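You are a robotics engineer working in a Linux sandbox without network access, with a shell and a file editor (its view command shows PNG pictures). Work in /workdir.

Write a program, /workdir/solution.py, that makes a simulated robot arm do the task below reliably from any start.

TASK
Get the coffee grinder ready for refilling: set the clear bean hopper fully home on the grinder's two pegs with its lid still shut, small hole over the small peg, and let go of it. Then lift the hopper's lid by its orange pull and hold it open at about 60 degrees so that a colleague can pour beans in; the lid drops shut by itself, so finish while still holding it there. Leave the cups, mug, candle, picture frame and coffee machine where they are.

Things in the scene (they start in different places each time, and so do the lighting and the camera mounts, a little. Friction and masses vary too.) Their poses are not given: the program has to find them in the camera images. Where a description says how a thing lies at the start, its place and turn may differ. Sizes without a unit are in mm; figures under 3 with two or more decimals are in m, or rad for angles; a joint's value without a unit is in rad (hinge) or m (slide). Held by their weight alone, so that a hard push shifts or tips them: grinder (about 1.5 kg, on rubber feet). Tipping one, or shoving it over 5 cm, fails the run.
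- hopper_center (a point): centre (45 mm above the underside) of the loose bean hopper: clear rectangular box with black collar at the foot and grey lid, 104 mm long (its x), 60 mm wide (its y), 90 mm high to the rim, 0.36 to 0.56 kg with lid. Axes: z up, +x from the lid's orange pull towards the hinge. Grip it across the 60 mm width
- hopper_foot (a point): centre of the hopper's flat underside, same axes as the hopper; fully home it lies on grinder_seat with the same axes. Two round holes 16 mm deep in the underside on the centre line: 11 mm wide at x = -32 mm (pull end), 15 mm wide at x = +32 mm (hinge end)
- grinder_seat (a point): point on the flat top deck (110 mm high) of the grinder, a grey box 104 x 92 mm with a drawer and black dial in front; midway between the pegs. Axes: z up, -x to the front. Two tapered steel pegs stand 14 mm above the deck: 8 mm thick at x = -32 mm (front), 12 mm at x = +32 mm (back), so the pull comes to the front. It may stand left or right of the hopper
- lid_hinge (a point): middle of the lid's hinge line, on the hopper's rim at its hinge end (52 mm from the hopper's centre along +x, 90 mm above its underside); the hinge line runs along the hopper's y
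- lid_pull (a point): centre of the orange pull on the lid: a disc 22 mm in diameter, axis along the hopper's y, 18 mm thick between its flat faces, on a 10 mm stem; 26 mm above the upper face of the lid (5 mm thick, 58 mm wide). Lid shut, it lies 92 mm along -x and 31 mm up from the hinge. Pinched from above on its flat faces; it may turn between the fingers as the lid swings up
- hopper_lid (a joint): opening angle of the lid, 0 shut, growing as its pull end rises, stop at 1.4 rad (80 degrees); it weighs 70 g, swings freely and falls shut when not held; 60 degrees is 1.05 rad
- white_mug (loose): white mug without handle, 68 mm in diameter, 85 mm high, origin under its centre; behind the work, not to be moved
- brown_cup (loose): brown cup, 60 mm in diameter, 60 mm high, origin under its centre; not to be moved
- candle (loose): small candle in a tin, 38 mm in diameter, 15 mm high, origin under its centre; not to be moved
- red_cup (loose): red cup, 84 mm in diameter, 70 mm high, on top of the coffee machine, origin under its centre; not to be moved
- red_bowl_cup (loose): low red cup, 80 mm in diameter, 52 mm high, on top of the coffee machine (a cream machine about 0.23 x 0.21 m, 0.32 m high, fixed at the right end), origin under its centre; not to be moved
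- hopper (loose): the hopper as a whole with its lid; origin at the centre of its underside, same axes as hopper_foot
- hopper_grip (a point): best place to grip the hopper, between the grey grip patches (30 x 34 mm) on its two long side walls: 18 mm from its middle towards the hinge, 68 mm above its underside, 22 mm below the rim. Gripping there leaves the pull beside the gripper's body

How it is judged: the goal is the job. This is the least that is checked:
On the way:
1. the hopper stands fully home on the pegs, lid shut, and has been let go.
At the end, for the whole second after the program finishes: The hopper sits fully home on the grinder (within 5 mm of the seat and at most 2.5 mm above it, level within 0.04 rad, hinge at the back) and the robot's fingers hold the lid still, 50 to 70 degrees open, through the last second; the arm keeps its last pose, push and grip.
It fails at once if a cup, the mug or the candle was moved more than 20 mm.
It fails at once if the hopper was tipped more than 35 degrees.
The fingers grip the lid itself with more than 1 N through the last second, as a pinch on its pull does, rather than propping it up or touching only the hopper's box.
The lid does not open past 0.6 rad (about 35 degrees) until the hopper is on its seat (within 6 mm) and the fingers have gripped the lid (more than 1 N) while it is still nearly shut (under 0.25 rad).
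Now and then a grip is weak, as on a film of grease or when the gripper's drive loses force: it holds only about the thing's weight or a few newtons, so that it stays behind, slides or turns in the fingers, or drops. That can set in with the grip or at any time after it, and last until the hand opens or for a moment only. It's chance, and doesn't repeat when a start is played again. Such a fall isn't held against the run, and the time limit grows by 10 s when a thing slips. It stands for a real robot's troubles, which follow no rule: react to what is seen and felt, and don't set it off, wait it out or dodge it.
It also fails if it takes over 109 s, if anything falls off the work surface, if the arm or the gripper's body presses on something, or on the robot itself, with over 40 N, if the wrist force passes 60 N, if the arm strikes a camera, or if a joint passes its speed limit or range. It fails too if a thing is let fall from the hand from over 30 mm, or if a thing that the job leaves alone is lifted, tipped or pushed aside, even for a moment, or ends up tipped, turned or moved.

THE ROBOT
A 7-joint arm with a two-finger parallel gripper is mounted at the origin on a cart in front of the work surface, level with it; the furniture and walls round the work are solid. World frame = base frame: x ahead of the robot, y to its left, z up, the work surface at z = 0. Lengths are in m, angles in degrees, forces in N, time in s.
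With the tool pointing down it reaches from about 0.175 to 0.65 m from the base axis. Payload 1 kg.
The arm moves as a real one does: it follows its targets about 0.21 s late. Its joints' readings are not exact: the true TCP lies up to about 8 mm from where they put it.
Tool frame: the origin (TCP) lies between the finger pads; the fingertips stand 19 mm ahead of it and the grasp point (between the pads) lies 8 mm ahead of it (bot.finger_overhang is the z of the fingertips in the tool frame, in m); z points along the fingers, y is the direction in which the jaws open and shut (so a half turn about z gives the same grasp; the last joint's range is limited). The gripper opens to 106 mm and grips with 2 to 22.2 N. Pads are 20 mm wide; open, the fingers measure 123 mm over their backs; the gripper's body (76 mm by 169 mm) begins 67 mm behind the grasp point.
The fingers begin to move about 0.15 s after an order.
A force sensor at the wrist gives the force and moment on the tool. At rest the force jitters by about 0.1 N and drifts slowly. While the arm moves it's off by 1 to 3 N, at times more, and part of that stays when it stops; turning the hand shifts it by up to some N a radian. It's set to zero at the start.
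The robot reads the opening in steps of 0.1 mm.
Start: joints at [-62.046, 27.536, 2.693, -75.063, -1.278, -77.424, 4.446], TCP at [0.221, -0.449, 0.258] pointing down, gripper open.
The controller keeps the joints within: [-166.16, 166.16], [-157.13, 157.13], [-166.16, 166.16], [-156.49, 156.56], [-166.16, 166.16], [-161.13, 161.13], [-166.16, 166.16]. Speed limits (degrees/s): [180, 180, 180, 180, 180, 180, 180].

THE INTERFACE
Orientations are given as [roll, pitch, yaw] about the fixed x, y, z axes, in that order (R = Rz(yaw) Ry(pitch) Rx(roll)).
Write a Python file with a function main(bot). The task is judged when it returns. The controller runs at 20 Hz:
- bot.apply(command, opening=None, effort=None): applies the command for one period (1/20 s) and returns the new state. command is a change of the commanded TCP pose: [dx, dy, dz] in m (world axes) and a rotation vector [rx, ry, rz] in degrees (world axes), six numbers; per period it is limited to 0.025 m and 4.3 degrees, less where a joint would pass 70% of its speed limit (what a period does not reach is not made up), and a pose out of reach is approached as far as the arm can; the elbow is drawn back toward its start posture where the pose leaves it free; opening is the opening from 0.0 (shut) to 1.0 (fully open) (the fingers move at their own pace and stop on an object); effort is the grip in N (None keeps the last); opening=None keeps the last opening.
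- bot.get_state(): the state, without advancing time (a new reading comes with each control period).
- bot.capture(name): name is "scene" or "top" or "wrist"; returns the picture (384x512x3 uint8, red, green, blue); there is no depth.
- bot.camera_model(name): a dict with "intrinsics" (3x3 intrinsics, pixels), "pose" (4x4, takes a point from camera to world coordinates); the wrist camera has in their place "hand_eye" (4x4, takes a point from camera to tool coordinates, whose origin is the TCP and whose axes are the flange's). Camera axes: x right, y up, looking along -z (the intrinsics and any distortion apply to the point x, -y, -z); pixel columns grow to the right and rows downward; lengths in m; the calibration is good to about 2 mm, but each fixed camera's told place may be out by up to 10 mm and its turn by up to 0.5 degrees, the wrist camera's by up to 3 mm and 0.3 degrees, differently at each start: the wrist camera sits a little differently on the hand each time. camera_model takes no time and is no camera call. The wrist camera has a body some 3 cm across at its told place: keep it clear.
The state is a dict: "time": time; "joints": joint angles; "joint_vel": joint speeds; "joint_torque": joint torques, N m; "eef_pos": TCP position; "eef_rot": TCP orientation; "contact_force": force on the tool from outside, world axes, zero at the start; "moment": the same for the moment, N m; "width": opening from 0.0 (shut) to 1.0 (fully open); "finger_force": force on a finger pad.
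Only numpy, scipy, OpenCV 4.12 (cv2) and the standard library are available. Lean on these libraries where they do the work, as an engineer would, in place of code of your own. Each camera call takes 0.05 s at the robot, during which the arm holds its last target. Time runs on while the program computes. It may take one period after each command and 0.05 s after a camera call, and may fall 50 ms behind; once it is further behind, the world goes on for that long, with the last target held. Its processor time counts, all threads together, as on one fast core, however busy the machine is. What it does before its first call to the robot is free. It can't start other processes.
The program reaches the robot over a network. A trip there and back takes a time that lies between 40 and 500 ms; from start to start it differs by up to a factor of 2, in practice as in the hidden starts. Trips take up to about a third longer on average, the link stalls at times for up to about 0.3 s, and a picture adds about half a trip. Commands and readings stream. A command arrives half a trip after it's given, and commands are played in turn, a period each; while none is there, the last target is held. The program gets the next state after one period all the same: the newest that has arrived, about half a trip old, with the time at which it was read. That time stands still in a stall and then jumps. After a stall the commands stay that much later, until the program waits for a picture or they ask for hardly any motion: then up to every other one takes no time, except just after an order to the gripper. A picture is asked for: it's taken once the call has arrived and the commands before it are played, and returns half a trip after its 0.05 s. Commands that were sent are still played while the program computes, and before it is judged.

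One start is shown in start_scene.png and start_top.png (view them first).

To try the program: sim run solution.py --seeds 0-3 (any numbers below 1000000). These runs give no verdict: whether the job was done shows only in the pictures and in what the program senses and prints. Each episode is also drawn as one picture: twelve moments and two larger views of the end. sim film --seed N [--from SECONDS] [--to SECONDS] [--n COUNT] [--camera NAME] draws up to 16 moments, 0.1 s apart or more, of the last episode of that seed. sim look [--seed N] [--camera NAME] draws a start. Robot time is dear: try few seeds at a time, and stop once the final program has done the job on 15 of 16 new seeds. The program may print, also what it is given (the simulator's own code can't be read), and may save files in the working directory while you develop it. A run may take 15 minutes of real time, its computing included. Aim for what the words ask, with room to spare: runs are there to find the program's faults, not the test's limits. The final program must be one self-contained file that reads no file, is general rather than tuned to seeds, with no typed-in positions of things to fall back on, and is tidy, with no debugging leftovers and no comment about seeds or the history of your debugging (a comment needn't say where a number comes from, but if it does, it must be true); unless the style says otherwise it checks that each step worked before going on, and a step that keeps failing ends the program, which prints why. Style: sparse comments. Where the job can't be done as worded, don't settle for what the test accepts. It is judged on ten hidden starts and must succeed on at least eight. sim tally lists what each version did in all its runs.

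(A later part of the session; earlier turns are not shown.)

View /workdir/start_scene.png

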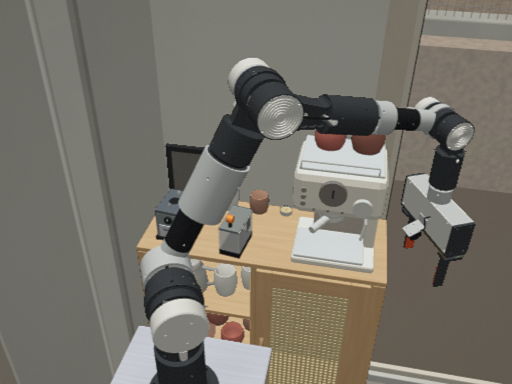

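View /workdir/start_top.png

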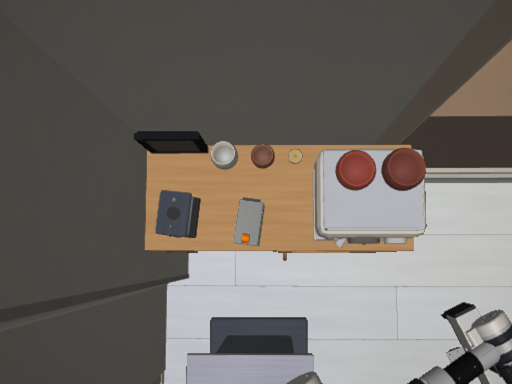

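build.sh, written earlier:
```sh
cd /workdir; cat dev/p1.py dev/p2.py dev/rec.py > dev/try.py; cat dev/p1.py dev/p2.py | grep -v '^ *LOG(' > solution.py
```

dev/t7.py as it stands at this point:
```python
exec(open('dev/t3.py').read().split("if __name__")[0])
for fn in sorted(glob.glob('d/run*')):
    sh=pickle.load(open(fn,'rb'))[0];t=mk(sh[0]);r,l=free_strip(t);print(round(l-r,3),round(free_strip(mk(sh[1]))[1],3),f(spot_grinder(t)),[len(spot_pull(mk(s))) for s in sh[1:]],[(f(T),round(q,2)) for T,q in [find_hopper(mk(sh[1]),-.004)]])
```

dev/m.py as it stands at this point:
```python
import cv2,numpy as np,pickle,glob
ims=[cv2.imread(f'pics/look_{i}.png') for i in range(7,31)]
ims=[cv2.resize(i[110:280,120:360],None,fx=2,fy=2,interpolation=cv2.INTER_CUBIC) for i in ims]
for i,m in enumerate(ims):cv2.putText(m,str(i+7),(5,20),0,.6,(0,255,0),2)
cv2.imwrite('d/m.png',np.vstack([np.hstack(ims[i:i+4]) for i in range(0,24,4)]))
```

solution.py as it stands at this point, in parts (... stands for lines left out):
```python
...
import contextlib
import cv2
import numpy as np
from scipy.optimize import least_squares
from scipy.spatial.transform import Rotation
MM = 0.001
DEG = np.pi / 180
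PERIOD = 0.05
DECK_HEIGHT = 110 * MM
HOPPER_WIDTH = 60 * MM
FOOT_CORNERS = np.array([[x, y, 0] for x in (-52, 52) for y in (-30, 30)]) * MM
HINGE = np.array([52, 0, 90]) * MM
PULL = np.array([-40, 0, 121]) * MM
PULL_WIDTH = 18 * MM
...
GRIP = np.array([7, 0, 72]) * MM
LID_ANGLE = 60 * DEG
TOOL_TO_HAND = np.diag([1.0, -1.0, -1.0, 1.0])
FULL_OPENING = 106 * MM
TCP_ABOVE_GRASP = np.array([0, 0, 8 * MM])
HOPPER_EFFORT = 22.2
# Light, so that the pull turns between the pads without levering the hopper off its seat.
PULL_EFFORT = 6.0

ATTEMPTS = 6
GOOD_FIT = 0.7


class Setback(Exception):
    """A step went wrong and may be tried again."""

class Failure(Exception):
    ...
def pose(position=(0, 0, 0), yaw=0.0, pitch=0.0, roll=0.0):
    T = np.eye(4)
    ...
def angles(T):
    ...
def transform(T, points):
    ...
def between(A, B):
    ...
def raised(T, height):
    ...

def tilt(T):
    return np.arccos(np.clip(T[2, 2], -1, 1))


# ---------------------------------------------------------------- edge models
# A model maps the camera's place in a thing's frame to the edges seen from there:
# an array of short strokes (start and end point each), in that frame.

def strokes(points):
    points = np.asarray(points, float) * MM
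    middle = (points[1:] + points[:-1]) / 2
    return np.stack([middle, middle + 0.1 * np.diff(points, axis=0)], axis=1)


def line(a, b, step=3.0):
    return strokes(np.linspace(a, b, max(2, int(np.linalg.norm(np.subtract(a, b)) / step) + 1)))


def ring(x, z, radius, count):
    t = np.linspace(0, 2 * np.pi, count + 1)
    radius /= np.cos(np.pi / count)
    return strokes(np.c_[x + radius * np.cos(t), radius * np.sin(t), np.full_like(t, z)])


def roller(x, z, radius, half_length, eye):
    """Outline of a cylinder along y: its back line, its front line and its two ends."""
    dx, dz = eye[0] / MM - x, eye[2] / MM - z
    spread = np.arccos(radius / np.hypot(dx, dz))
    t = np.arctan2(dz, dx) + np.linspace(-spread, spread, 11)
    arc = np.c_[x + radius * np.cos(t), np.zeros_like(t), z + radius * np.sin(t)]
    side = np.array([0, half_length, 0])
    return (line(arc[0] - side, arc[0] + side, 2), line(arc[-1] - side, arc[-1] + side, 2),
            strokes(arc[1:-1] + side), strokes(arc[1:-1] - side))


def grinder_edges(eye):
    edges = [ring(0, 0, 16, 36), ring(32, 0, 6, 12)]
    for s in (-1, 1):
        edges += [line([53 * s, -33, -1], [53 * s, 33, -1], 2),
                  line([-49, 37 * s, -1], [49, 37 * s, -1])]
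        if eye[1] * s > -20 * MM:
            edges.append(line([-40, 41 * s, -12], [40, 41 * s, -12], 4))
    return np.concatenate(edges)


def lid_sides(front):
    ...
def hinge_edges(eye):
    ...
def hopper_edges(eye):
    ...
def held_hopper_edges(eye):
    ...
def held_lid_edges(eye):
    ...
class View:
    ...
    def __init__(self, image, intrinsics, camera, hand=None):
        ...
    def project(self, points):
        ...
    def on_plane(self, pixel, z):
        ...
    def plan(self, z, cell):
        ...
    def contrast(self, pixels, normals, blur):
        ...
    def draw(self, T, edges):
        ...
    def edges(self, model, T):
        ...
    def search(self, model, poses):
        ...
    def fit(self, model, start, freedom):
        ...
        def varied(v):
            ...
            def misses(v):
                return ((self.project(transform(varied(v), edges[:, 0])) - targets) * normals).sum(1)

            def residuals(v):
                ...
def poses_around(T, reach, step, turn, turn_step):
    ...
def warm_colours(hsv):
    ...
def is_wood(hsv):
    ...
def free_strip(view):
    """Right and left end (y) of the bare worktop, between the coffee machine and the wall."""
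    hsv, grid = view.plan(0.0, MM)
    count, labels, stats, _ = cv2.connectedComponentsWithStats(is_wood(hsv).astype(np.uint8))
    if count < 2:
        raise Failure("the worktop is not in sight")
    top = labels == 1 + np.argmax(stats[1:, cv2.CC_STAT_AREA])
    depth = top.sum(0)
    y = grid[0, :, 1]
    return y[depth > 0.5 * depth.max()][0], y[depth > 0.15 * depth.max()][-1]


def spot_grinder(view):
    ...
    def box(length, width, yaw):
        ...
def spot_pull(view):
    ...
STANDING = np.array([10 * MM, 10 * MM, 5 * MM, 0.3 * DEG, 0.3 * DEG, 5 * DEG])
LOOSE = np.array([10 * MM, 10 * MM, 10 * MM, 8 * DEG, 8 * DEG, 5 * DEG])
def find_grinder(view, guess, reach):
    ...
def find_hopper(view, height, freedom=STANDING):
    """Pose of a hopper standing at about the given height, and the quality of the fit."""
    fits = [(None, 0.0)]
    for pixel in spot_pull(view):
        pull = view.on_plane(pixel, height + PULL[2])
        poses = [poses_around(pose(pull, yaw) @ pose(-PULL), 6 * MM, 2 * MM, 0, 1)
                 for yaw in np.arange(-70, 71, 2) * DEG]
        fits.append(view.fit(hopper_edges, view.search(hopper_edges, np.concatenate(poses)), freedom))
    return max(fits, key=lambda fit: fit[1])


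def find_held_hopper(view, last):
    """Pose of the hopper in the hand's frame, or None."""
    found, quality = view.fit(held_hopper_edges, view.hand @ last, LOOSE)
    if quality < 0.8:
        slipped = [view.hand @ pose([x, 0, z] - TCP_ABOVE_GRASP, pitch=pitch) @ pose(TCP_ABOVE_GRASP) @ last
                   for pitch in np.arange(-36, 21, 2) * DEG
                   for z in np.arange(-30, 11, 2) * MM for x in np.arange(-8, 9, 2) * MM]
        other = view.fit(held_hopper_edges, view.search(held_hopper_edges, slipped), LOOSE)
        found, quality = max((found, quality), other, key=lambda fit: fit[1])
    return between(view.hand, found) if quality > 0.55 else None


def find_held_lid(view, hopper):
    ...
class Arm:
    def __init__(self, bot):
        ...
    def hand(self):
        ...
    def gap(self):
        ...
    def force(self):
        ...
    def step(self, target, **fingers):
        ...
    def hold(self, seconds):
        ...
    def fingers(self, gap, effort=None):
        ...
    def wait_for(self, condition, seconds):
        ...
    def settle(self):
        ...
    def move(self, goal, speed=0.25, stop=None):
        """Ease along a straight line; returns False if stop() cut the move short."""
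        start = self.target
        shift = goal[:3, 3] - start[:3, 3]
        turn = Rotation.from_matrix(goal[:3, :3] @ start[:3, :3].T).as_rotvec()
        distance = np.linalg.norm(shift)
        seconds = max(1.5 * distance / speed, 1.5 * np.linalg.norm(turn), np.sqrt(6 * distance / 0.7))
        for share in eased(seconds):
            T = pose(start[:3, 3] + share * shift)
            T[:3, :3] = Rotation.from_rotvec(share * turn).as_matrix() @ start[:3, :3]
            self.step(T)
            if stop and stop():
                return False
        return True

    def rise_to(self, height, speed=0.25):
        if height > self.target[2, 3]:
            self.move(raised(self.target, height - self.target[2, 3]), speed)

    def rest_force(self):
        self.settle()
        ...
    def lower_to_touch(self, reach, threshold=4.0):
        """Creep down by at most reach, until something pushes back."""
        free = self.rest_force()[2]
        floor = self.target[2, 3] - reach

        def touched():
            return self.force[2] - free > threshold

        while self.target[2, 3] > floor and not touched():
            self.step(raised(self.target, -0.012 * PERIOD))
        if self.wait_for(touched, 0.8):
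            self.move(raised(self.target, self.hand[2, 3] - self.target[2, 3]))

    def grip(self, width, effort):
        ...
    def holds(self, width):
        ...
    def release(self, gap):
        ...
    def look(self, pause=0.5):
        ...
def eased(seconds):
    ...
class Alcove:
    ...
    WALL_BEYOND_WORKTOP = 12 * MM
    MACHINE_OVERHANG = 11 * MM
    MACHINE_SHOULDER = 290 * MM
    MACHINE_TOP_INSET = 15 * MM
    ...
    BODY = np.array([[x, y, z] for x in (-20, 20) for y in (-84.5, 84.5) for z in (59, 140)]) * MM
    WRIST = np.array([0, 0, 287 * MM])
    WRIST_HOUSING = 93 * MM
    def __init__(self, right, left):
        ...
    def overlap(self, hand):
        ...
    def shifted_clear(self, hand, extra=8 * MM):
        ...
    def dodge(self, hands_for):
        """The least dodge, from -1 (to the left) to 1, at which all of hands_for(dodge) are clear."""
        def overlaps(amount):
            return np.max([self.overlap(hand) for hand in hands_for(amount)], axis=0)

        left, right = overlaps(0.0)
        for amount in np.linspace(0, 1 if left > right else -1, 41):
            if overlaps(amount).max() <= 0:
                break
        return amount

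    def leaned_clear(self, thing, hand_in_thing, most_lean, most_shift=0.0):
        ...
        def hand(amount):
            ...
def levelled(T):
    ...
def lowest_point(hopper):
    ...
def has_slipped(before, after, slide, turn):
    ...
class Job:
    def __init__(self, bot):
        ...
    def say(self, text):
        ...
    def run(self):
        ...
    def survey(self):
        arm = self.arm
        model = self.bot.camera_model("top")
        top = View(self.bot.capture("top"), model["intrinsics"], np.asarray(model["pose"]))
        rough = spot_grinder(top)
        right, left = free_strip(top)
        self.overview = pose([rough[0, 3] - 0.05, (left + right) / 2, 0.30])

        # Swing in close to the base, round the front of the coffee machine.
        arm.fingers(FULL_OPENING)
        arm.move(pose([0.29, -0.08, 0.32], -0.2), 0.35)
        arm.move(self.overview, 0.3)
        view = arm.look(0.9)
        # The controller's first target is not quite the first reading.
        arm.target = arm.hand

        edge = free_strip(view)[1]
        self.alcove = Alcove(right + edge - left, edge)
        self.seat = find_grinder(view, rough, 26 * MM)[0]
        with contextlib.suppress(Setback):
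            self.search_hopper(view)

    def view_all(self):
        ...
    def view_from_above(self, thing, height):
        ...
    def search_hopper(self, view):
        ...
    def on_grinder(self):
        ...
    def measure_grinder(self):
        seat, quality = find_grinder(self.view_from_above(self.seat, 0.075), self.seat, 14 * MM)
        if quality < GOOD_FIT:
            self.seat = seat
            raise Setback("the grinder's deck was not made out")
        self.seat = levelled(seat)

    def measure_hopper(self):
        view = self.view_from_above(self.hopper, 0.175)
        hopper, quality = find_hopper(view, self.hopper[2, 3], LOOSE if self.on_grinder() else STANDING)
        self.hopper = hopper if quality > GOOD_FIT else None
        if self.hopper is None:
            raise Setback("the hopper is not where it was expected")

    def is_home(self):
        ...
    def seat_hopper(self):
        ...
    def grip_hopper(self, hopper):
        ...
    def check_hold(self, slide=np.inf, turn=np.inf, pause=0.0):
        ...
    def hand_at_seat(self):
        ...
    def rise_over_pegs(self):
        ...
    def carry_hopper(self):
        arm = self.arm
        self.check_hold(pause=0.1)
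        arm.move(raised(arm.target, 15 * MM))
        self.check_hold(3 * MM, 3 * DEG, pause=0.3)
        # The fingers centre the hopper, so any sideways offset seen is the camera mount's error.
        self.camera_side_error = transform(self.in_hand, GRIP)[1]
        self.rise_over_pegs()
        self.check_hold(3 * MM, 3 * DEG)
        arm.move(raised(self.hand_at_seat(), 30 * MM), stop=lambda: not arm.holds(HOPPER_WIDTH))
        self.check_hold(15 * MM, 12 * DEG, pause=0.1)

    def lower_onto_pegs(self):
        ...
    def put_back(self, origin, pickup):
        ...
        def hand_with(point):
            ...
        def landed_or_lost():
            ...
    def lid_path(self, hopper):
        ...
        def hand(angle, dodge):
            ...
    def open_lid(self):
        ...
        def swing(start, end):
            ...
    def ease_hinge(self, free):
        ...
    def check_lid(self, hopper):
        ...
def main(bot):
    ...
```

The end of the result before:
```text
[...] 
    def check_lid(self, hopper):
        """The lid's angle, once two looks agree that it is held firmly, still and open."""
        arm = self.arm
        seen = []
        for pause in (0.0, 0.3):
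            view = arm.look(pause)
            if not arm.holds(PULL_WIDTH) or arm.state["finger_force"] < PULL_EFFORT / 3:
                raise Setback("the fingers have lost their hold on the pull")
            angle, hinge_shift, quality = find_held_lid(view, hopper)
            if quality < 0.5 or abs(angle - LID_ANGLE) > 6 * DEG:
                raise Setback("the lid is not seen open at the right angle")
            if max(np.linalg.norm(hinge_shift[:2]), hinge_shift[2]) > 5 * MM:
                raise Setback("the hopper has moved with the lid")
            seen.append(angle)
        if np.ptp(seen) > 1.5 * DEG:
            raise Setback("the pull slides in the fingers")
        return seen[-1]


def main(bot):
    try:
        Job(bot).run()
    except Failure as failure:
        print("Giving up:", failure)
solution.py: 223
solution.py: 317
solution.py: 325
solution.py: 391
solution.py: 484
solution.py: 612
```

```bash
cd /workdir; python3 - <<'E'
def rep(a,b,n=1):
    global s
    assert s.count(a)==n,a
    s=s.replace(a,b)
s=open('dev/p1.py').read()
rep('''"""Right and left end (y) of the bare worktop, between the coffee machine and the wall."""''','''"""The bare worktop between coffee machine and wall: right end (y), left end (y), front (x)."""''')
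rep('''    depth = top.sum(0)
    y = grid[0, :, 1]
    return y[depth > 0.5 * depth.max()][0], y[depth > 0.15 * depth.max()][-1]
''','''    depth, length = top.sum(0), top.sum(1)
    x, y = grid[:, 0, 0], grid[0, :, 1]
    return (y[depth > 0.5 * depth.max()][0], y[depth > 0.15 * depth.max()][-1],
            x[length > 0.4 * length.max()][0])
''')
rep('''                return ((self.project(transform(varied(v), edges[:, 0])) - targets) * normals).sum(1)
''','''                drawn = self.project(transform(varied(v), edges[:, 0]))
                return ((drawn - targets) * normals).sum(1)
''')
rep('''        fits.append(view.fit(hopper_edges, view.search(hopper_edges, np.concatenate(poses)), freedom))
''','''        start = view.search(hopper_edges, np.concatenate(poses))
        fits.append(view.fit(hopper_edges, start, freedom))
''')
rep('''        slipped = [view.hand @ pose([x, 0, z] - TCP_ABOVE_GRASP, pitch=pitch) @ pose(TCP_ABOVE_GRASP) @ last
''','''        grasp, in_grasp = view.hand @ pose(-TCP_ABOVE_GRASP), pose(TCP_ABOVE_GRASP) @ last
        slipped = [grasp @ pose([x, 0, z], pitch=pitch) @ in_grasp
''')
rep('''# an array of short strokes (start and end point each), in that frame.
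''','''# an array of short strokes (start and end point each), in that frame. Sizes are given in mm.
''')
rep("def ring(x, z, radius, count):","def ring(x, radius, count):");rep("np.full_like(t, z)","np.zeros_like(t)");rep("ring(0, 0, 16, 36), ring(32, 0, 6, 12)","ring(0, 16, 36), ring(32, 6, 12)")
open('dev/p1.py','w').write(s)
s=open('dev/p2.py').read()
rep("right, left = free_strip(top)","right, left, front = free_strip(top)")
rep("pose([rough[0, 3] - 0.05, (left","pose([front + 0.04, (left")
rep("rough, 26 * MM","rough, 36 * MM")
rep("self.seat, 14 * MM)","self.seat, 20 * MM)")
rep("            self.seat = seat\n","")
rep("self.check_hold(3 * MM, 3 * DEG","self.check_hold(5 * MM, 3 * DEG",2)
rep('''"""The least dodge, from -1 (to the left) to 1, at which all of hands_for(dodge) are clear."""''','''"""The least dodge, from -1 (left) to 1 (right), that keeps all hands_for(dodge) clear."""''')
rep('''        hopper, quality = find_hopper(view, self.hopper[2, 3], LOOSE if self.on_grinder() else STANDING)
''','''        freedom = LOOSE if self.on_grinder() else STANDING
        hopper, quality = find_hopper(view, self.hopper[2, 3], freedom)
''')
rep('''        seconds = max(1.5 * distance / speed, 1.5 * np.linalg.norm(turn), np.sqrt(6 * distance / 0.7))
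''','''        seconds = max(1.5 * distance / speed, 1.5 * np.linalg.norm(turn) / TURN_SPEED,
                      np.sqrt(6 * distance / ACCELERATION))
''')
rep("def rise_to(self, height, speed=0.25):","def rise_to(self, height):");rep("height - self.target[2, 3]), speed)","height - self.target[2, 3]))")
rep("-0.012 * PERIOD","-CREEP_SPEED * PERIOD")
open('dev/p2.py','w').write(s)
s=open('dev/p1.py').read()
rep("ATTEMPTS = 6","TURN_SPEED = 1.0\nCREEP_SPEED = 12 * MM\nACCELERATION = 0.7\n\nATTEMPTS = 6")
open('dev/p1.py','w').write(s)
E
sh dev/build.sh; awk 'length>100{print FILENAME": "FNR}' solution.py
cat > dev/t7.py <<'E'
exec(open('dev/t3.py').read().split("if __name__")[0])
m=pickle.load(open(glob.glob('d/probe*')[0],'rb'))['top'][1]
for i in range(1,31):
    t=View(cv2.imread(f'pics/look_{i}.png')[...,::-1].copy(),m['intrinsics'],m['pose']);r,l,fr=free_strip(t);g=spot_grinder(t);print(i,round(l-r,3),round(fr,3),round(l-g[1,3],3),round(g[0,3]-fr,3),end=' | ')
E
python3 dev/t7.py; echo
cat dev/try.py > dev/tC.py; cat >> dev/tC.py <<'E'

_mg=Job.measure_grinder;_ih=Job.is_home;_C={'g':0,'h':0}
def mg(s):
    _mg(s);_C['g']+=1
    if _C['g']==1:s.seat=s.seat@pose([.004,.008,0])
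def ih(s):
    r=_ih(s)
    if r:_C['h']+=1
    return r and _C['h']>2
Job.measure_grinder=mg;Job.is_home=ih
E
sim run dev/tC.py --seeds 108-108
```

```text
1 0.438 0.444 0.248 0.07 | 2 0.43 0.43 0.153 0.102 | 3 0.429 0.434 0.28 0.066 | 4 0.437 0.399 0.157 0.119 | 5 0.427 0.415 0.307 0.085 | 6 0.428 0.43 0.136 0.11 | 7 0.44 0.439 0.243 0.087 | 8 0.434 0.409 0.107 0.131 | 9 0.428 0.417 0.317 0.103 | 10 0.43 0.429 0.115 0.115 | 11 0.435 0.393 0.17 0.087 | 12 0.428 0.417 0.274 0.113 | 13 0.435 0.444 0.242 0.074 | 14 0.437 0.397 0.348 0.097 | 15 0.435 0.417 0.143 0.117 | 16 0.426 0.426 0.255 0.11 | 17 0.44 0.439 0.133 0.139 | 18 0.426 0.415 0.27 0.129 | 19 0.428 0.417 0.32 0.107 | 20 0.433 0.429 0.331 0.073 | 21 0.428 0.404 0.091 0.104 | 22 0.426 0.407 0.31 0.109 | 23 0.431 0.426 0.142 0.094 | 24 0.432 0.437 0.289 0.123 | 25 0.43 0.427 0.157 0.089 | 26 0.428 0.414 0.113 0.084 | 27 0.427 0.434 0.284 0.088 | 28 0.436 0.416 0.102 0.114 | 29 0.429 0.405 0.094 0.109 | 30 0.427 0.428 0.134 0.086 | 
seed 108: ran (96.87 s, 1.76 s of it while the program computed)
  peaks (forces smoothed over 0.04 s; joint_speed as a share of its limit): {'wrist_N': 19.61, 'joint_speed': 0.21}
  printed:
    /workdir/d/run_1799219653967.pkl
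       6.2 survey [528. 148. 110.   0.   0.  -3.] [523.7 162.  102.7   0.3   0.1  -4.7] -0.168 0.264 0.267
       6.3 search [array([485.2, -45.4,  -8.2,  -0.2,   0.2,   6.1]), 0.9006] [array([511. , -25. , 118.4,  -7.9,   4.4,   7. ]), 0.3094]
       9.1 grinder [524.3 162.  103.2  -0.   -0.1  -4.6] 0.9266
       12.0 hopper [485.2 -43.3  -8.    0.    0.1   5.7] 0.9613 
       12.0 grip [ 7.  0. 80.  0.  0.  0.] [-0.2166, -0.0213]
       16.9 hold 0.0599 22.199 [-0.36 -1.59 -1.28] [-0.22  0.    0.01]
       16.9 held [ -6.3   0.3 -77.7   0.2   0.5   0.2] 0.9396
       18.5 hold 0.0599 22.1992 [-0.36 -0.32 -4.95] [ 0.01 -0.01  0.  ]
       18.5 held [ -6.4   0.3 -77.9   0.2   0.4   0.1] 0.9262
       20.4 hold 0.0599 22.199 [-0.48 -0.36 -5.1 ] [0.01 0.   0.  ]
       20.4 held [ -6.4   0.3 -78.    0.2   0.4   0.1] 0.9329
       22.8 hold 0.0599 22.1992 [-0.41 -0.21 -4.79] [ 0.01 -0.   -0.  ]
       22.8 held [ -6.4   0.5 -78.    0.3   0.4   0.1] 0.9262
       22.8 place [ 5.8 -0.1 78.1 -0.3 -0.4 -0.1] [-0.0031, -0.2337]
       26.9 hold 0.0599 22.1984 [0.88 0.72 1.45] [ 0.14 -0.44  0.01]
       26.9 held [ -8.1  -0.2 -77.7  -0.1   1.7   0.3] 0.9128
       26.9 down [-0.4 -0.5 13.8 -0.4  1.1  0.2] 0.0126
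       29.7 hold 0.0599 22.1984 [ 0.69 -0.48  2.54] [-0.13 -0.34  0.  ]
       29.7 held [ -8.1  -0.4 -77.7  -0.2   1.7   0.3] 0.8859
       29.7 down [-1.3 -1.2 13.4 -0.6  1.2  0.2] 0.012
       32.3 hold 0.0599 22.1987 [ 0.81 -1.02  3.7 ] [-0.28 -0.4   0.  ]
       32.3 held [ -8.   -0.3 -77.5  -0.3   1.6  -0. ] 0.8792
       32.3 down [-1.3 -1.  13.4 -0.7  1.1 -0.1] 0.012
     37.6 s  setback: the hopper does not go down over the pegs
       41.6 search [array([485.5, -44.8,  -8.5,  -0.1,   0.1,   5.7]), 0.8287] [array([517.2, -14.7, 113.7,  -2.7,  -0.8,   6.6]), 0.3204]
       44.4 grinder [524.4 161.7 103.3  -0.1  -0.2  -4.6] 0.8899
       47.3 hopper [485.8 -43.8  -6.4  -0.1   0.3   5.6] 0.9779 
       47.3 grip [ 7.  0. 80.  0.  0. -0.] [-0.2171, -0.0208]
       52.1 hold 0.0599 22.1928 [-0.71  0.78  0.31] [ 0.14  0.02 -0.03]
       52.1 held [ -6.7   0.3 -79.8   0.1   0.4   0. ] 0.9396
       53.7 hold 0.0599 22.1954 [-0.56 -0.39 -4.92] [ 0.01 -0.01 -0.  ]
       53.7 held [ -6.7   0.2 -80.    0.2   0.4   0.1] 0.906
       55.6 hold 0.0599 22.1957 [-0.57 -0.37 -4.97] [ 0.01 -0.    0.  ]
       55.6 held [ -6.7   0.3 -79.9   0.2   0.4   0.1] 0.9396
       58.0 hold 0.0599 22.1955 [-0.66 -0.23 -4.99] [ 0.01  0.   -0.  ]
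       58.0 held [ -6.6   0.3 -79.4   0.2   0.4   0.2] 0.9195
       58.0 place [ 6.  -0.2 79.5 -0.2 -0.4 -0.2] [-0.012, -0.2254]
       63.1 hold 0.0599 22.2011 [-0.37  0.49  2.18] [ 0.   -0.15 -0.03]
       63.1 held [ -7.4   0.2 -79.2   0.1   1.1   0.1] 0.9128
       63.1 down [ 0.1 -0.1  0.4 -0.   0.6 -0.1] -0.0001
       66.9 hopper [524.7 161.1 102.6  -0.3  -0.1  -4.6] 0.9503 [ 0.4 -0.6 -0.7 -0.3 -0.1 -0.1]
     66.8 s  setback: the hopper does not sit fully home
       68.5 hopper [523.9 159.7 103.4  -0.9   0.5  -4.5] 0.9669 [-0.3 -2.1  0.2 -0.9  0.5  0.1]
       68.5 grip [ 6.9 -0.1 80.   0.9 -0.5 -0. ] [-0.0138, -0.2244]
       73.3 hold 0.0599 22.1922 [ 0.14  0.6  -0.4 ] [ 0.1  -0.12 -0.01]
       73.3 held [ -7.5   0.  -80.1  -0.1   0.4  -0.2] 0.8859
       74.9 hold 0.0599 22.1991 [-0.33 -0.42 -4.96] [-0.02 -0.01  0.  ]
       74.9 held [ -6.2   0.1 -80.   -0.2  -0.4  -0.4] 0.906
       76.2 hold 0.0599 22.1989 [-0.47 -0.11 -5.12] [-0.01 -0.01 -0.  ]
       76.2 held [ -6.   -0.1 -79.9  -0.2  -0.5  -0.1] 0.9396
       77.2 hold 0.0599 22.199 [-0.44 -0.36 -4.96] [-0.01 -0.03  0.  ]
       77.2 held [ -5.9  -0.  -80.2  -0.1  -0.6  -0.2] 0.9396
       77.2 place [ 6.8 -0.2 80.1  0.1  0.6  0.2] [-0.0138, -0.2251]
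       82.4 hold 0.0599 22.2031 [-0.77  0.23  2.23] [-0.1  -0.05 -0.04]
       82.4 held [ -6.6   0.1 -79.6  -0.1  -0.1   0.1] 0.8926
       82.4 down [-0.1  0.1  0.7  0.1  0.4  0.3] 0.0003
       86.2 hopper [524.4 161.7 103.9  -0.2   0.   -4.5] 0.9669 [ 0.1 -0.   0.7 -0.2  0.   0. ]
     86.1 s  the hopper is home and let go, seen [ 0.1 -0.   0.7] mm from the seat
       86.2 pinch 0.0 [-0.009, -0.2442] [-0.0147, -0.2385]
       88.4 force [-0.48 -0.42  0.04]
       89.4 force [-0.33 -0.29  0.09] 0.018 5.9979
       93.2 push 0.9882
       94.0 force [-1.51  0.37  1.12] 0.018 5.9999
       94.1 lid [ 1.1 -0.3 -3.8  0.  56.9 -0. ] 0.9681
       95.2 force [-1.36  0.62  1.91] 0.018 5.9999
       95.2 lid [ 1.1 -0.3 -3.8 -0.  56.9 -0. ] 0.9787
     95.2 s  holding the lid open at 57 degrees
seed 108 drawn, picture: /workdir/pics/film_37_108.png
1 run
```

```bash
cd /workdir; sim run solution.py --seeds 2000-2007 | grep -v "printed:"
```

```text
seed 2000: ran (37.67 s, 0.99 s of it while the program computed)
  peaks (forces smoothed over 0.04 s; joint_speed as a share of its limit): {'wrist_N': 15.79, 'joint_speed': 0.17}
     28.0 s  the hopper is home and let go, seen [-0.5 -0.7  0.6] mm from the seat
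     36.2 s  holding the lid open at 59 degrees
seed 2001: ran (40.0 s, 1.04 s of it while the program computed)
  peaks (forces smoothed over 0.04 s; joint_speed as a share of its limit): {'wrist_N': 15.1, 'joint_speed': 0.18}
     29.9 s  the hopper is home and let go, seen [ 0.5 -0.5 -0.6] mm from the seat
     38.5 s  holding the lid open at 58 degrees
seed 2002: ran (42.06 s, 0.96 s of it while the program computed)
  peaks (forces smoothed over 0.04 s; joint_speed as a share of its limit): {'wrist_N': 16.99, 'joint_speed': 0.17}
     31.6 s  the hopper is home and let go, seen [ 0.4 -1.2 -0.4] mm from the seat
     40.5 s  holding the lid open at 58 degrees
seed 2003: ran (41.87 s, 1.02 s of it while the program computed)
  peaks (forces smoothed over 0.04 s; joint_speed as a share of its limit): {'wrist_N': 13.55, 'joint_speed': 0.31}
     31.2 s  the hopper is home and let go, seen [-0.5  0.5  0.5] mm from the seat
     40.3 s  holding the lid open at 59 degrees
seed 2004: ran (40.08 s, 1.0 s of it while the program computed)
  peaks (forces smoothed over 0.04 s; joint_speed as a share of its limit): {'wrist_N': 14.25, 'joint_speed': 0.17}
     29.9 s  the hopper is home and let go, seen [ 0.3  0.2 -0.6] mm from the seat
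     38.6 s  holding the lid open at 59 degrees
seed 2005: ran (39.58 s, 0.98 s of it while the program computed)
  peaks (forces smoothed over 0.04 s; joint_speed as a share of its limit): {'wrist_N': 13.45, 'joint_speed': 0.17}
     29.4 s  the hopper is home and let go, seen [ 0.7 -0.7 -0.5] mm from the seat
     38.1 s  holding the lid open at 59 degrees
seed 2006: ran (38.5 s, 1.49 s of it while the program computed)
  peaks (forces smoothed over 0.04 s; joint_speed as a share of its limit): {'wrist_N': 10.74, 'joint_speed': 0.18}
     28.7 s  the hopper is home and let go, seen [-1.  -0.1  0.6] mm from the seat
     37.0 s  holding the lid open at 59 degrees
seed 2007: ran (41.53 s, 0.99 s of it while the program computed)
  peaks (forces smoothed over 0.04 s; joint_speed as a share of its limit): {'wrist_N': 15.1, 'joint_speed': 0.3}
     30.9 s  the hopper is home and let go, seen [ 0.5 -1.1 -0.6] mm from the seat
     40.0 s  holding the lid open at 59 degrees
seed 2000 drawn, picture: /workdir/pics/film_45_2000.png
seed 2001 drawn, picture: /workdir/pics/film_45_2001.png
seed 2002 drawn, picture: /workdir/pics/film_45_2002.png
seed 2003 drawn, picture: /workdir/pics/film_45_2003.png
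seed 2004 drawn, picture: /workdir/pics/film_45_2004.png
seed 2005 drawn, picture: /workdir/pics/film_45_2005.png
seed 2006 drawn, picture: /workdir/pics/film_45_2006.png
seed 2007 drawn, picture: /workdir/pics/film_45_2007.png
8 run
```

```bash
cd /workdir; sim run solution.py --seeds 2008-2015 | grep -v "printed:"; python3 - <<'E'
import cv2,numpy as np,glob
ims=[]
for s in range(2000,2016):
    im=cv2.imread(glob.glob(f'pics/film_*_{s}.png')[0]);t=np.hstack([im[450:675,900:1200][20:200,20:230],cv2.resize(im[675:1125,60:600],(216,180)),cv2.resize(im[800:1010,700:1000],(257,180))]);cv2.putText(t,str(s),(3,172),0,.5,(0,255,0),1);ims.append(t)
cv2.imwrite('d/m.png',cv2.resize(np.vstack([np.hstack(ims[i:i+2]) for i in range(0,16,2)]),None,fx=1.35,fy=1.35))
E
```

View /workdir/d/m.png

```text
seed 2008: ran (39.21 s, 0.98 s of it while the program computed)
  peaks (forces smoothed over 0.04 s; joint_speed as a share of its limit): {'wrist_N': 15.81, 'joint_speed': 0.17}
     29.3 s  the hopper is home and let go, seen [ 0.3 -1.2 -0.5] mm from the seat
     37.7 s  holding the lid open at 56 degrees
seed 2009: ran (36.63 s, 0.97 s of it while the program computed)
  peaks (forces smoothed over 0.04 s; joint_speed as a share of its limit): {'wrist_N': 12.58, 'joint_speed': 0.17}
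     27.2 s  the hopper is home and let go, seen [-1.6  0.3  0.2] mm from the seat
     35.2 s  holding the lid open at 59 degrees
seed 2010: ran (39.27 s, 0.92 s of it while the program computed)
  peaks (forces smoothed over 0.04 s; joint_speed as a share of its limit): {'wrist_N': 14.31, 'joint_speed': 0.25}
     29.2 s  the hopper is home and let go, seen [-0.2 -0.3  0.9] mm from the seat
     37.8 s  holding the lid open at 57 degrees
seed 2011: ran (36.88 s, 1.22 s of it while the program computed)
  peaks (forces smoothed over 0.04 s; joint_speed as a share of its limit): {'wrist_N': 12.6, 'joint_speed': 0.17}
     26.6 s  the hopper is home and let go, seen [-2.1  0.6 -0.5] mm from the seat
     35.5 s  holding the lid open at 61 degrees
seed 2012: ran (36.53 s, 0.96 s of it while the program computed)
  peaks (forces smoothed over 0.04 s; joint_speed as a share of its limit): {'wrist_N': 12.72, 'joint_speed': 0.17}
     27.1 s  the hopper is home and let go, seen [-0.7 -0.3 -0.5] mm from the seat
     35.1 s  holding the lid open at 58 degrees
seed 2013: ran (39.83 s, 0.97 s of it while the program computed)
  peaks (forces smoothed over 0.04 s; joint_speed as a share of its limit): {'wrist_N': 14.58, 'joint_speed': 0.17}
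     29.1 s  the hopper is home and let go, seen [-0.9 -1.1  0.2] mm from the seat
     38.3 s  holding the lid open at 58 degrees
seed 2014: ran (36.22 s, 0.98 s of it while the program computed)
  peaks (forces smoothed over 0.04 s; joint_speed as a share of its limit): {'wrist_N': 12.1, 'joint_speed': 0.24}
     26.8 s  the hopper is home and let go, seen [ 0.2 -0.5 -0.7] mm from the seat
     34.8 s  holding the lid open at 60 degrees
seed 2015: ran (39.31 s, 1.02 s of it while the program computed)
  peaks (forces smoothed over 0.04 s; joint_speed as a share of its limit): {'wrist_N': 11.72, 'joint_speed': 0.17}
     29.3 s  the hopper is home and let go, seen [-2.1 -0.6 -1.1] mm from the seat
     37.8 s  holding the lid open at 59 degrees
seed 2008 drawn, picture: /workdir/pics/film_53_2008.png
seed 2009 drawn, picture: /workdir/pics/film_53_2009.png
seed 2010 drawn, picture: /workdir/pics/film_53_2010.png
seed 2011 drawn, picture: /workdir/pics/film_53_2011.png
seed 2012 drawn, picture: /workdir/pics/film_53_2012.png
seed 2013 drawn, picture: /workdir/pics/film_53_2013.png
seed 2014 drawn, picture: /workdir/pics/film_53_2014.png
seed 2015 drawn, picture: /workdir/pics/film_53_2015.png
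8 run
```

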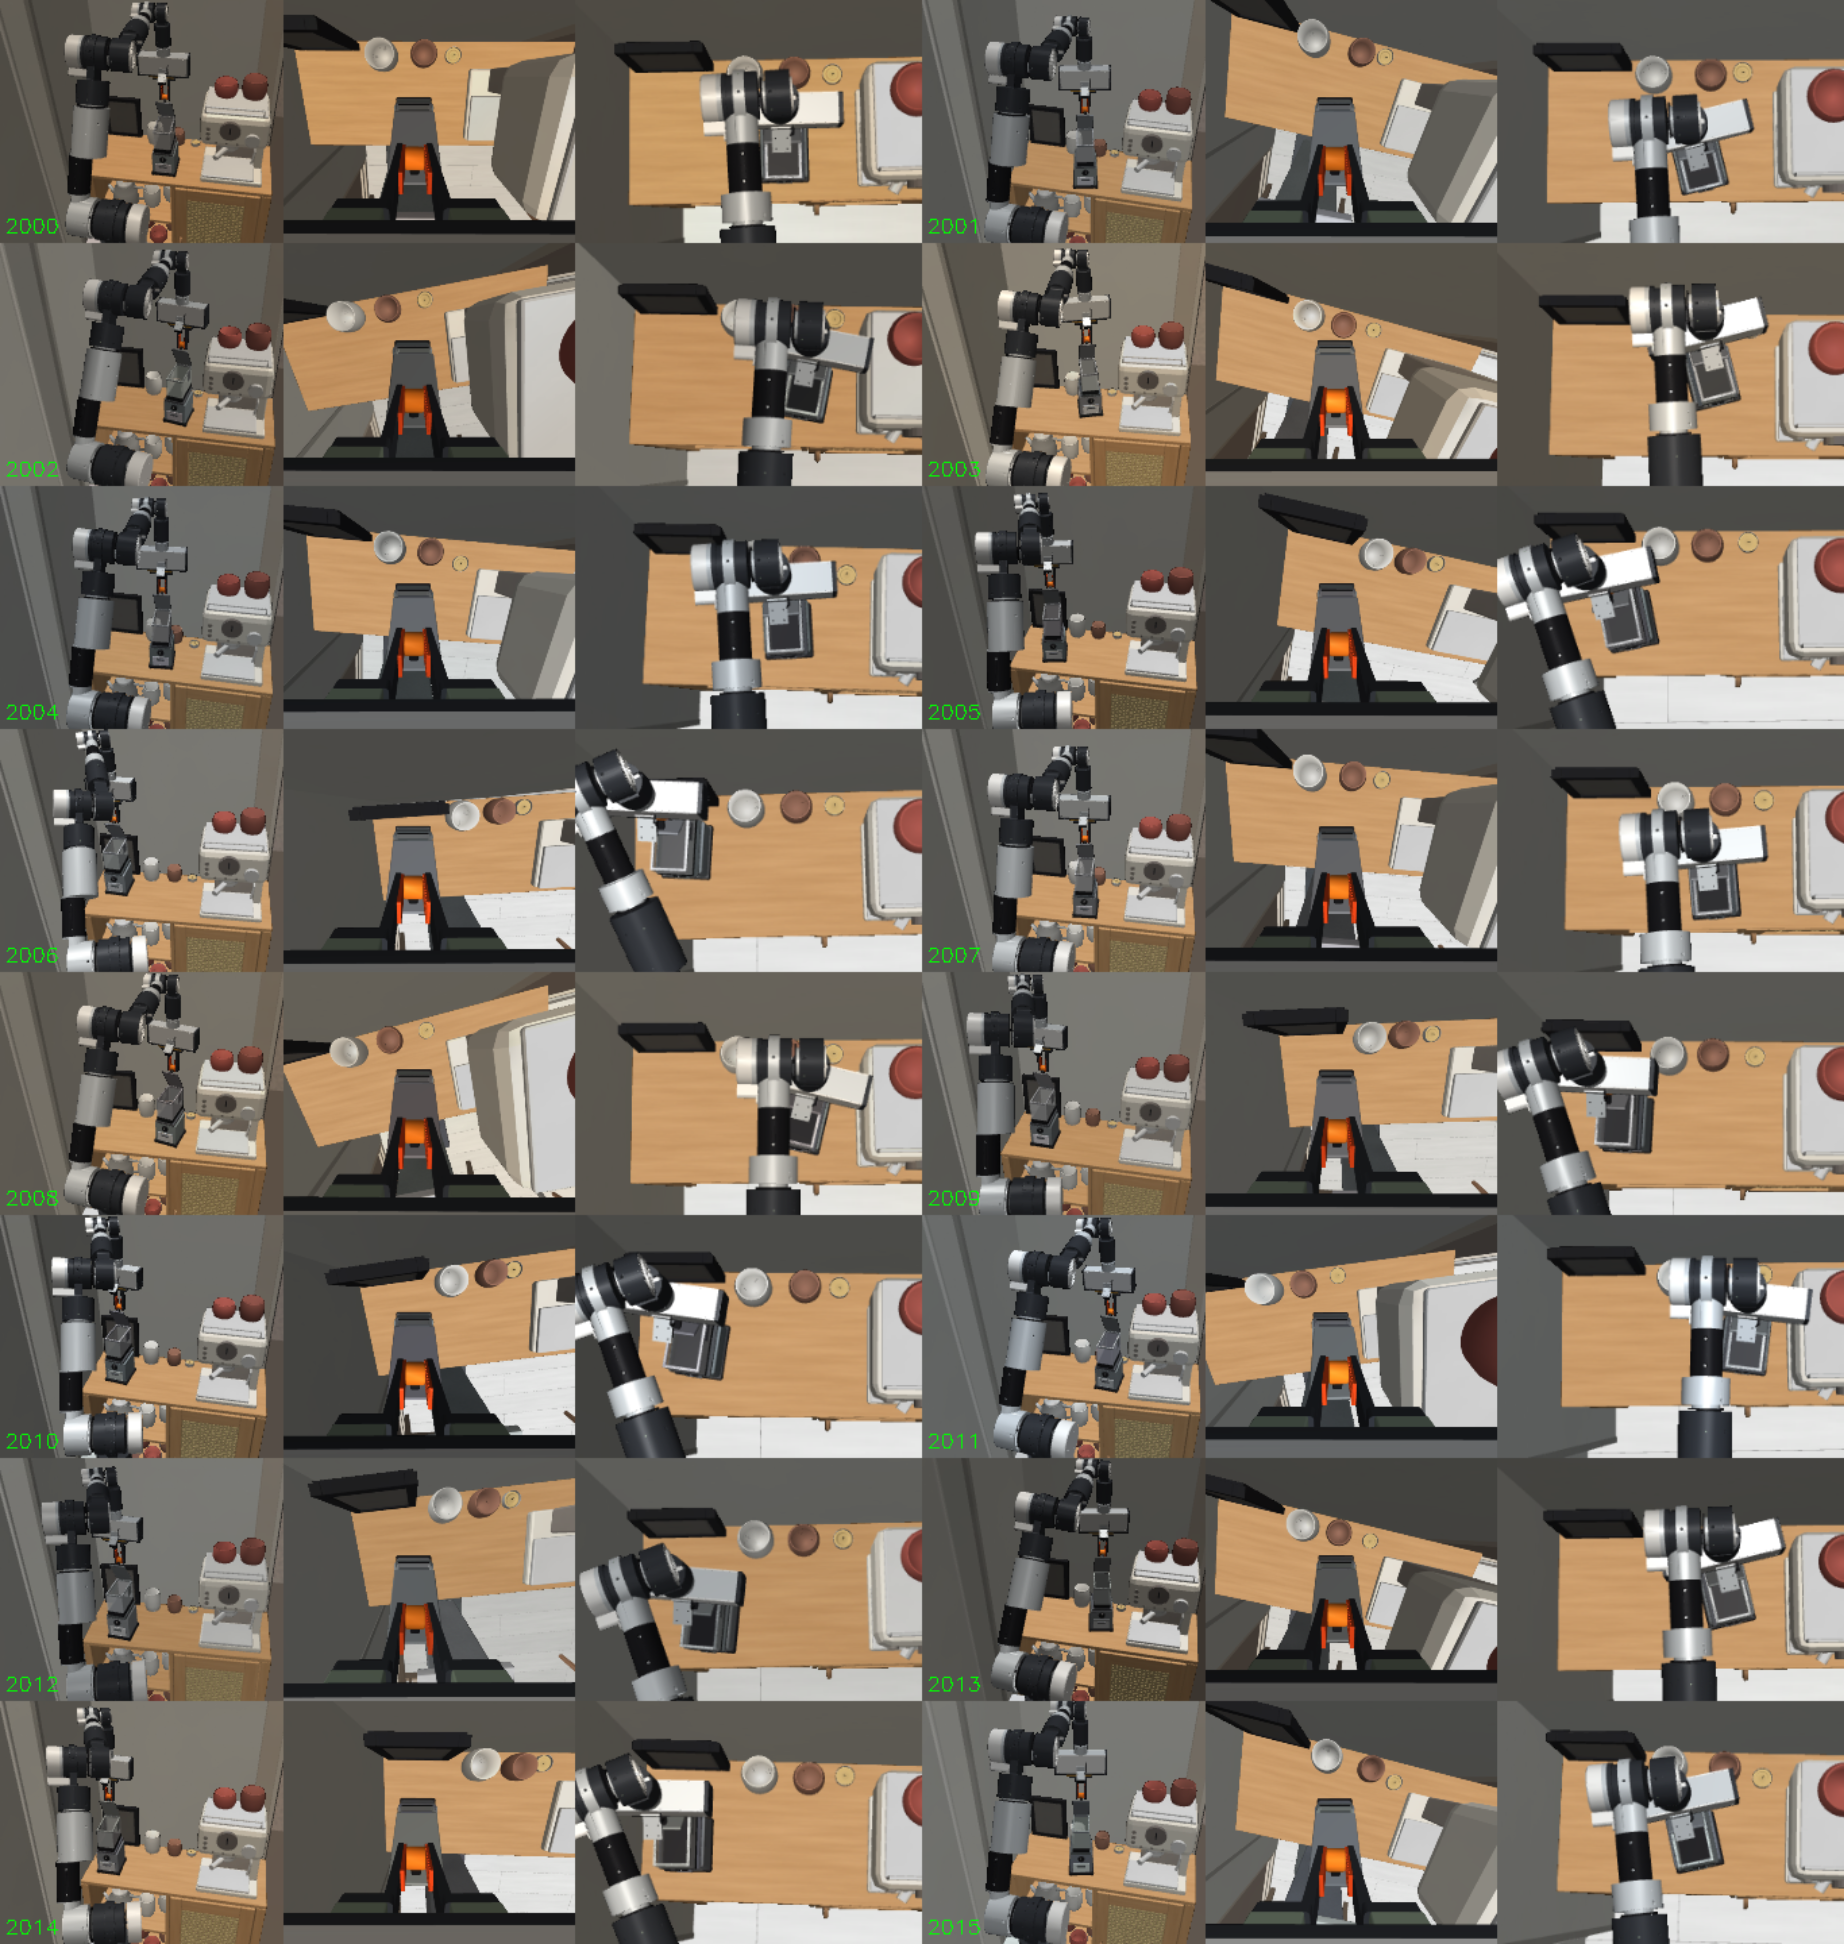

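```bash
cd /workdir; sim tally | tail -40; grep -nE "LOG|seed|pickle|open\(" solution.py; wc -l solution.py
```

```text
versions 1-5: 13 runs
version 6, dev/ex3.py: 1 runs, on seeds 5; peak wrist force 8 N, highest fall 0 mm, largest shift of a thing to be left alone 0 mm
version 7, dev/try.py: 1 runs, on seeds 0; peak wrist force 4 N, highest fall 0 mm, largest shift of a thing to be left alone 0 mm
version 8, dev/try.py: 3 runs, on seeds 20-21,28; peak wrist force 15 N, highest fall 0 mm, largest shift of a thing to be left alone 0 mm
version 9, dev/try.py: 4 runs, on seeds 9,13-14,21; peak wrist force 16 N, highest fall 0 mm, largest shift of a thing to be left alone 0 mm
version 10, dev/try.py: 2 runs, on seeds 9,14; peak wrist force 16 N, highest fall 0 mm, largest shift of a thing to be left alone 0 mm
version 11, dev/try.py: 8 runs, on seeds 100-107; peak wrist force 16 N, highest fall 0 mm, largest shift of a thing to be left alone 0 mm
version 12, dev/tA.py: 1 runs, on seeds 100; peak wrist force 6 N, highest fall 34 mm, largest shift of a thing to be left alone 0 mm
version 13, dev/tB.py: 1 runs, on seeds 102; peak wrist force 8 N, highest fall 47 mm, largest shift of a thing to be left alone 0 mm
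version 14, dev/tA.py: 1 runs, on seeds 100; peak wrist force 12 N, highest fall 51 mm, largest shift of a thing to be left alone 14 mm
version 15, dev/tB.py: 1 runs, on seeds 102; peak wrist force 4 N, highest fall 0 mm, largest shift of a thing to be left alone 0 mm
version 16, dev/tC.py: 1 runs, on seeds 108; peak wrist force 20 N, highest fall 0 mm, largest shift of a thing to be left alone 0 mm
version 17, solution.py as it stands: 16 runs, on seeds 2000-2015; peak wrist force 17 N, highest fall 0 mm, largest shift of a thing to be left alone 0 mm
823 solution.py
```

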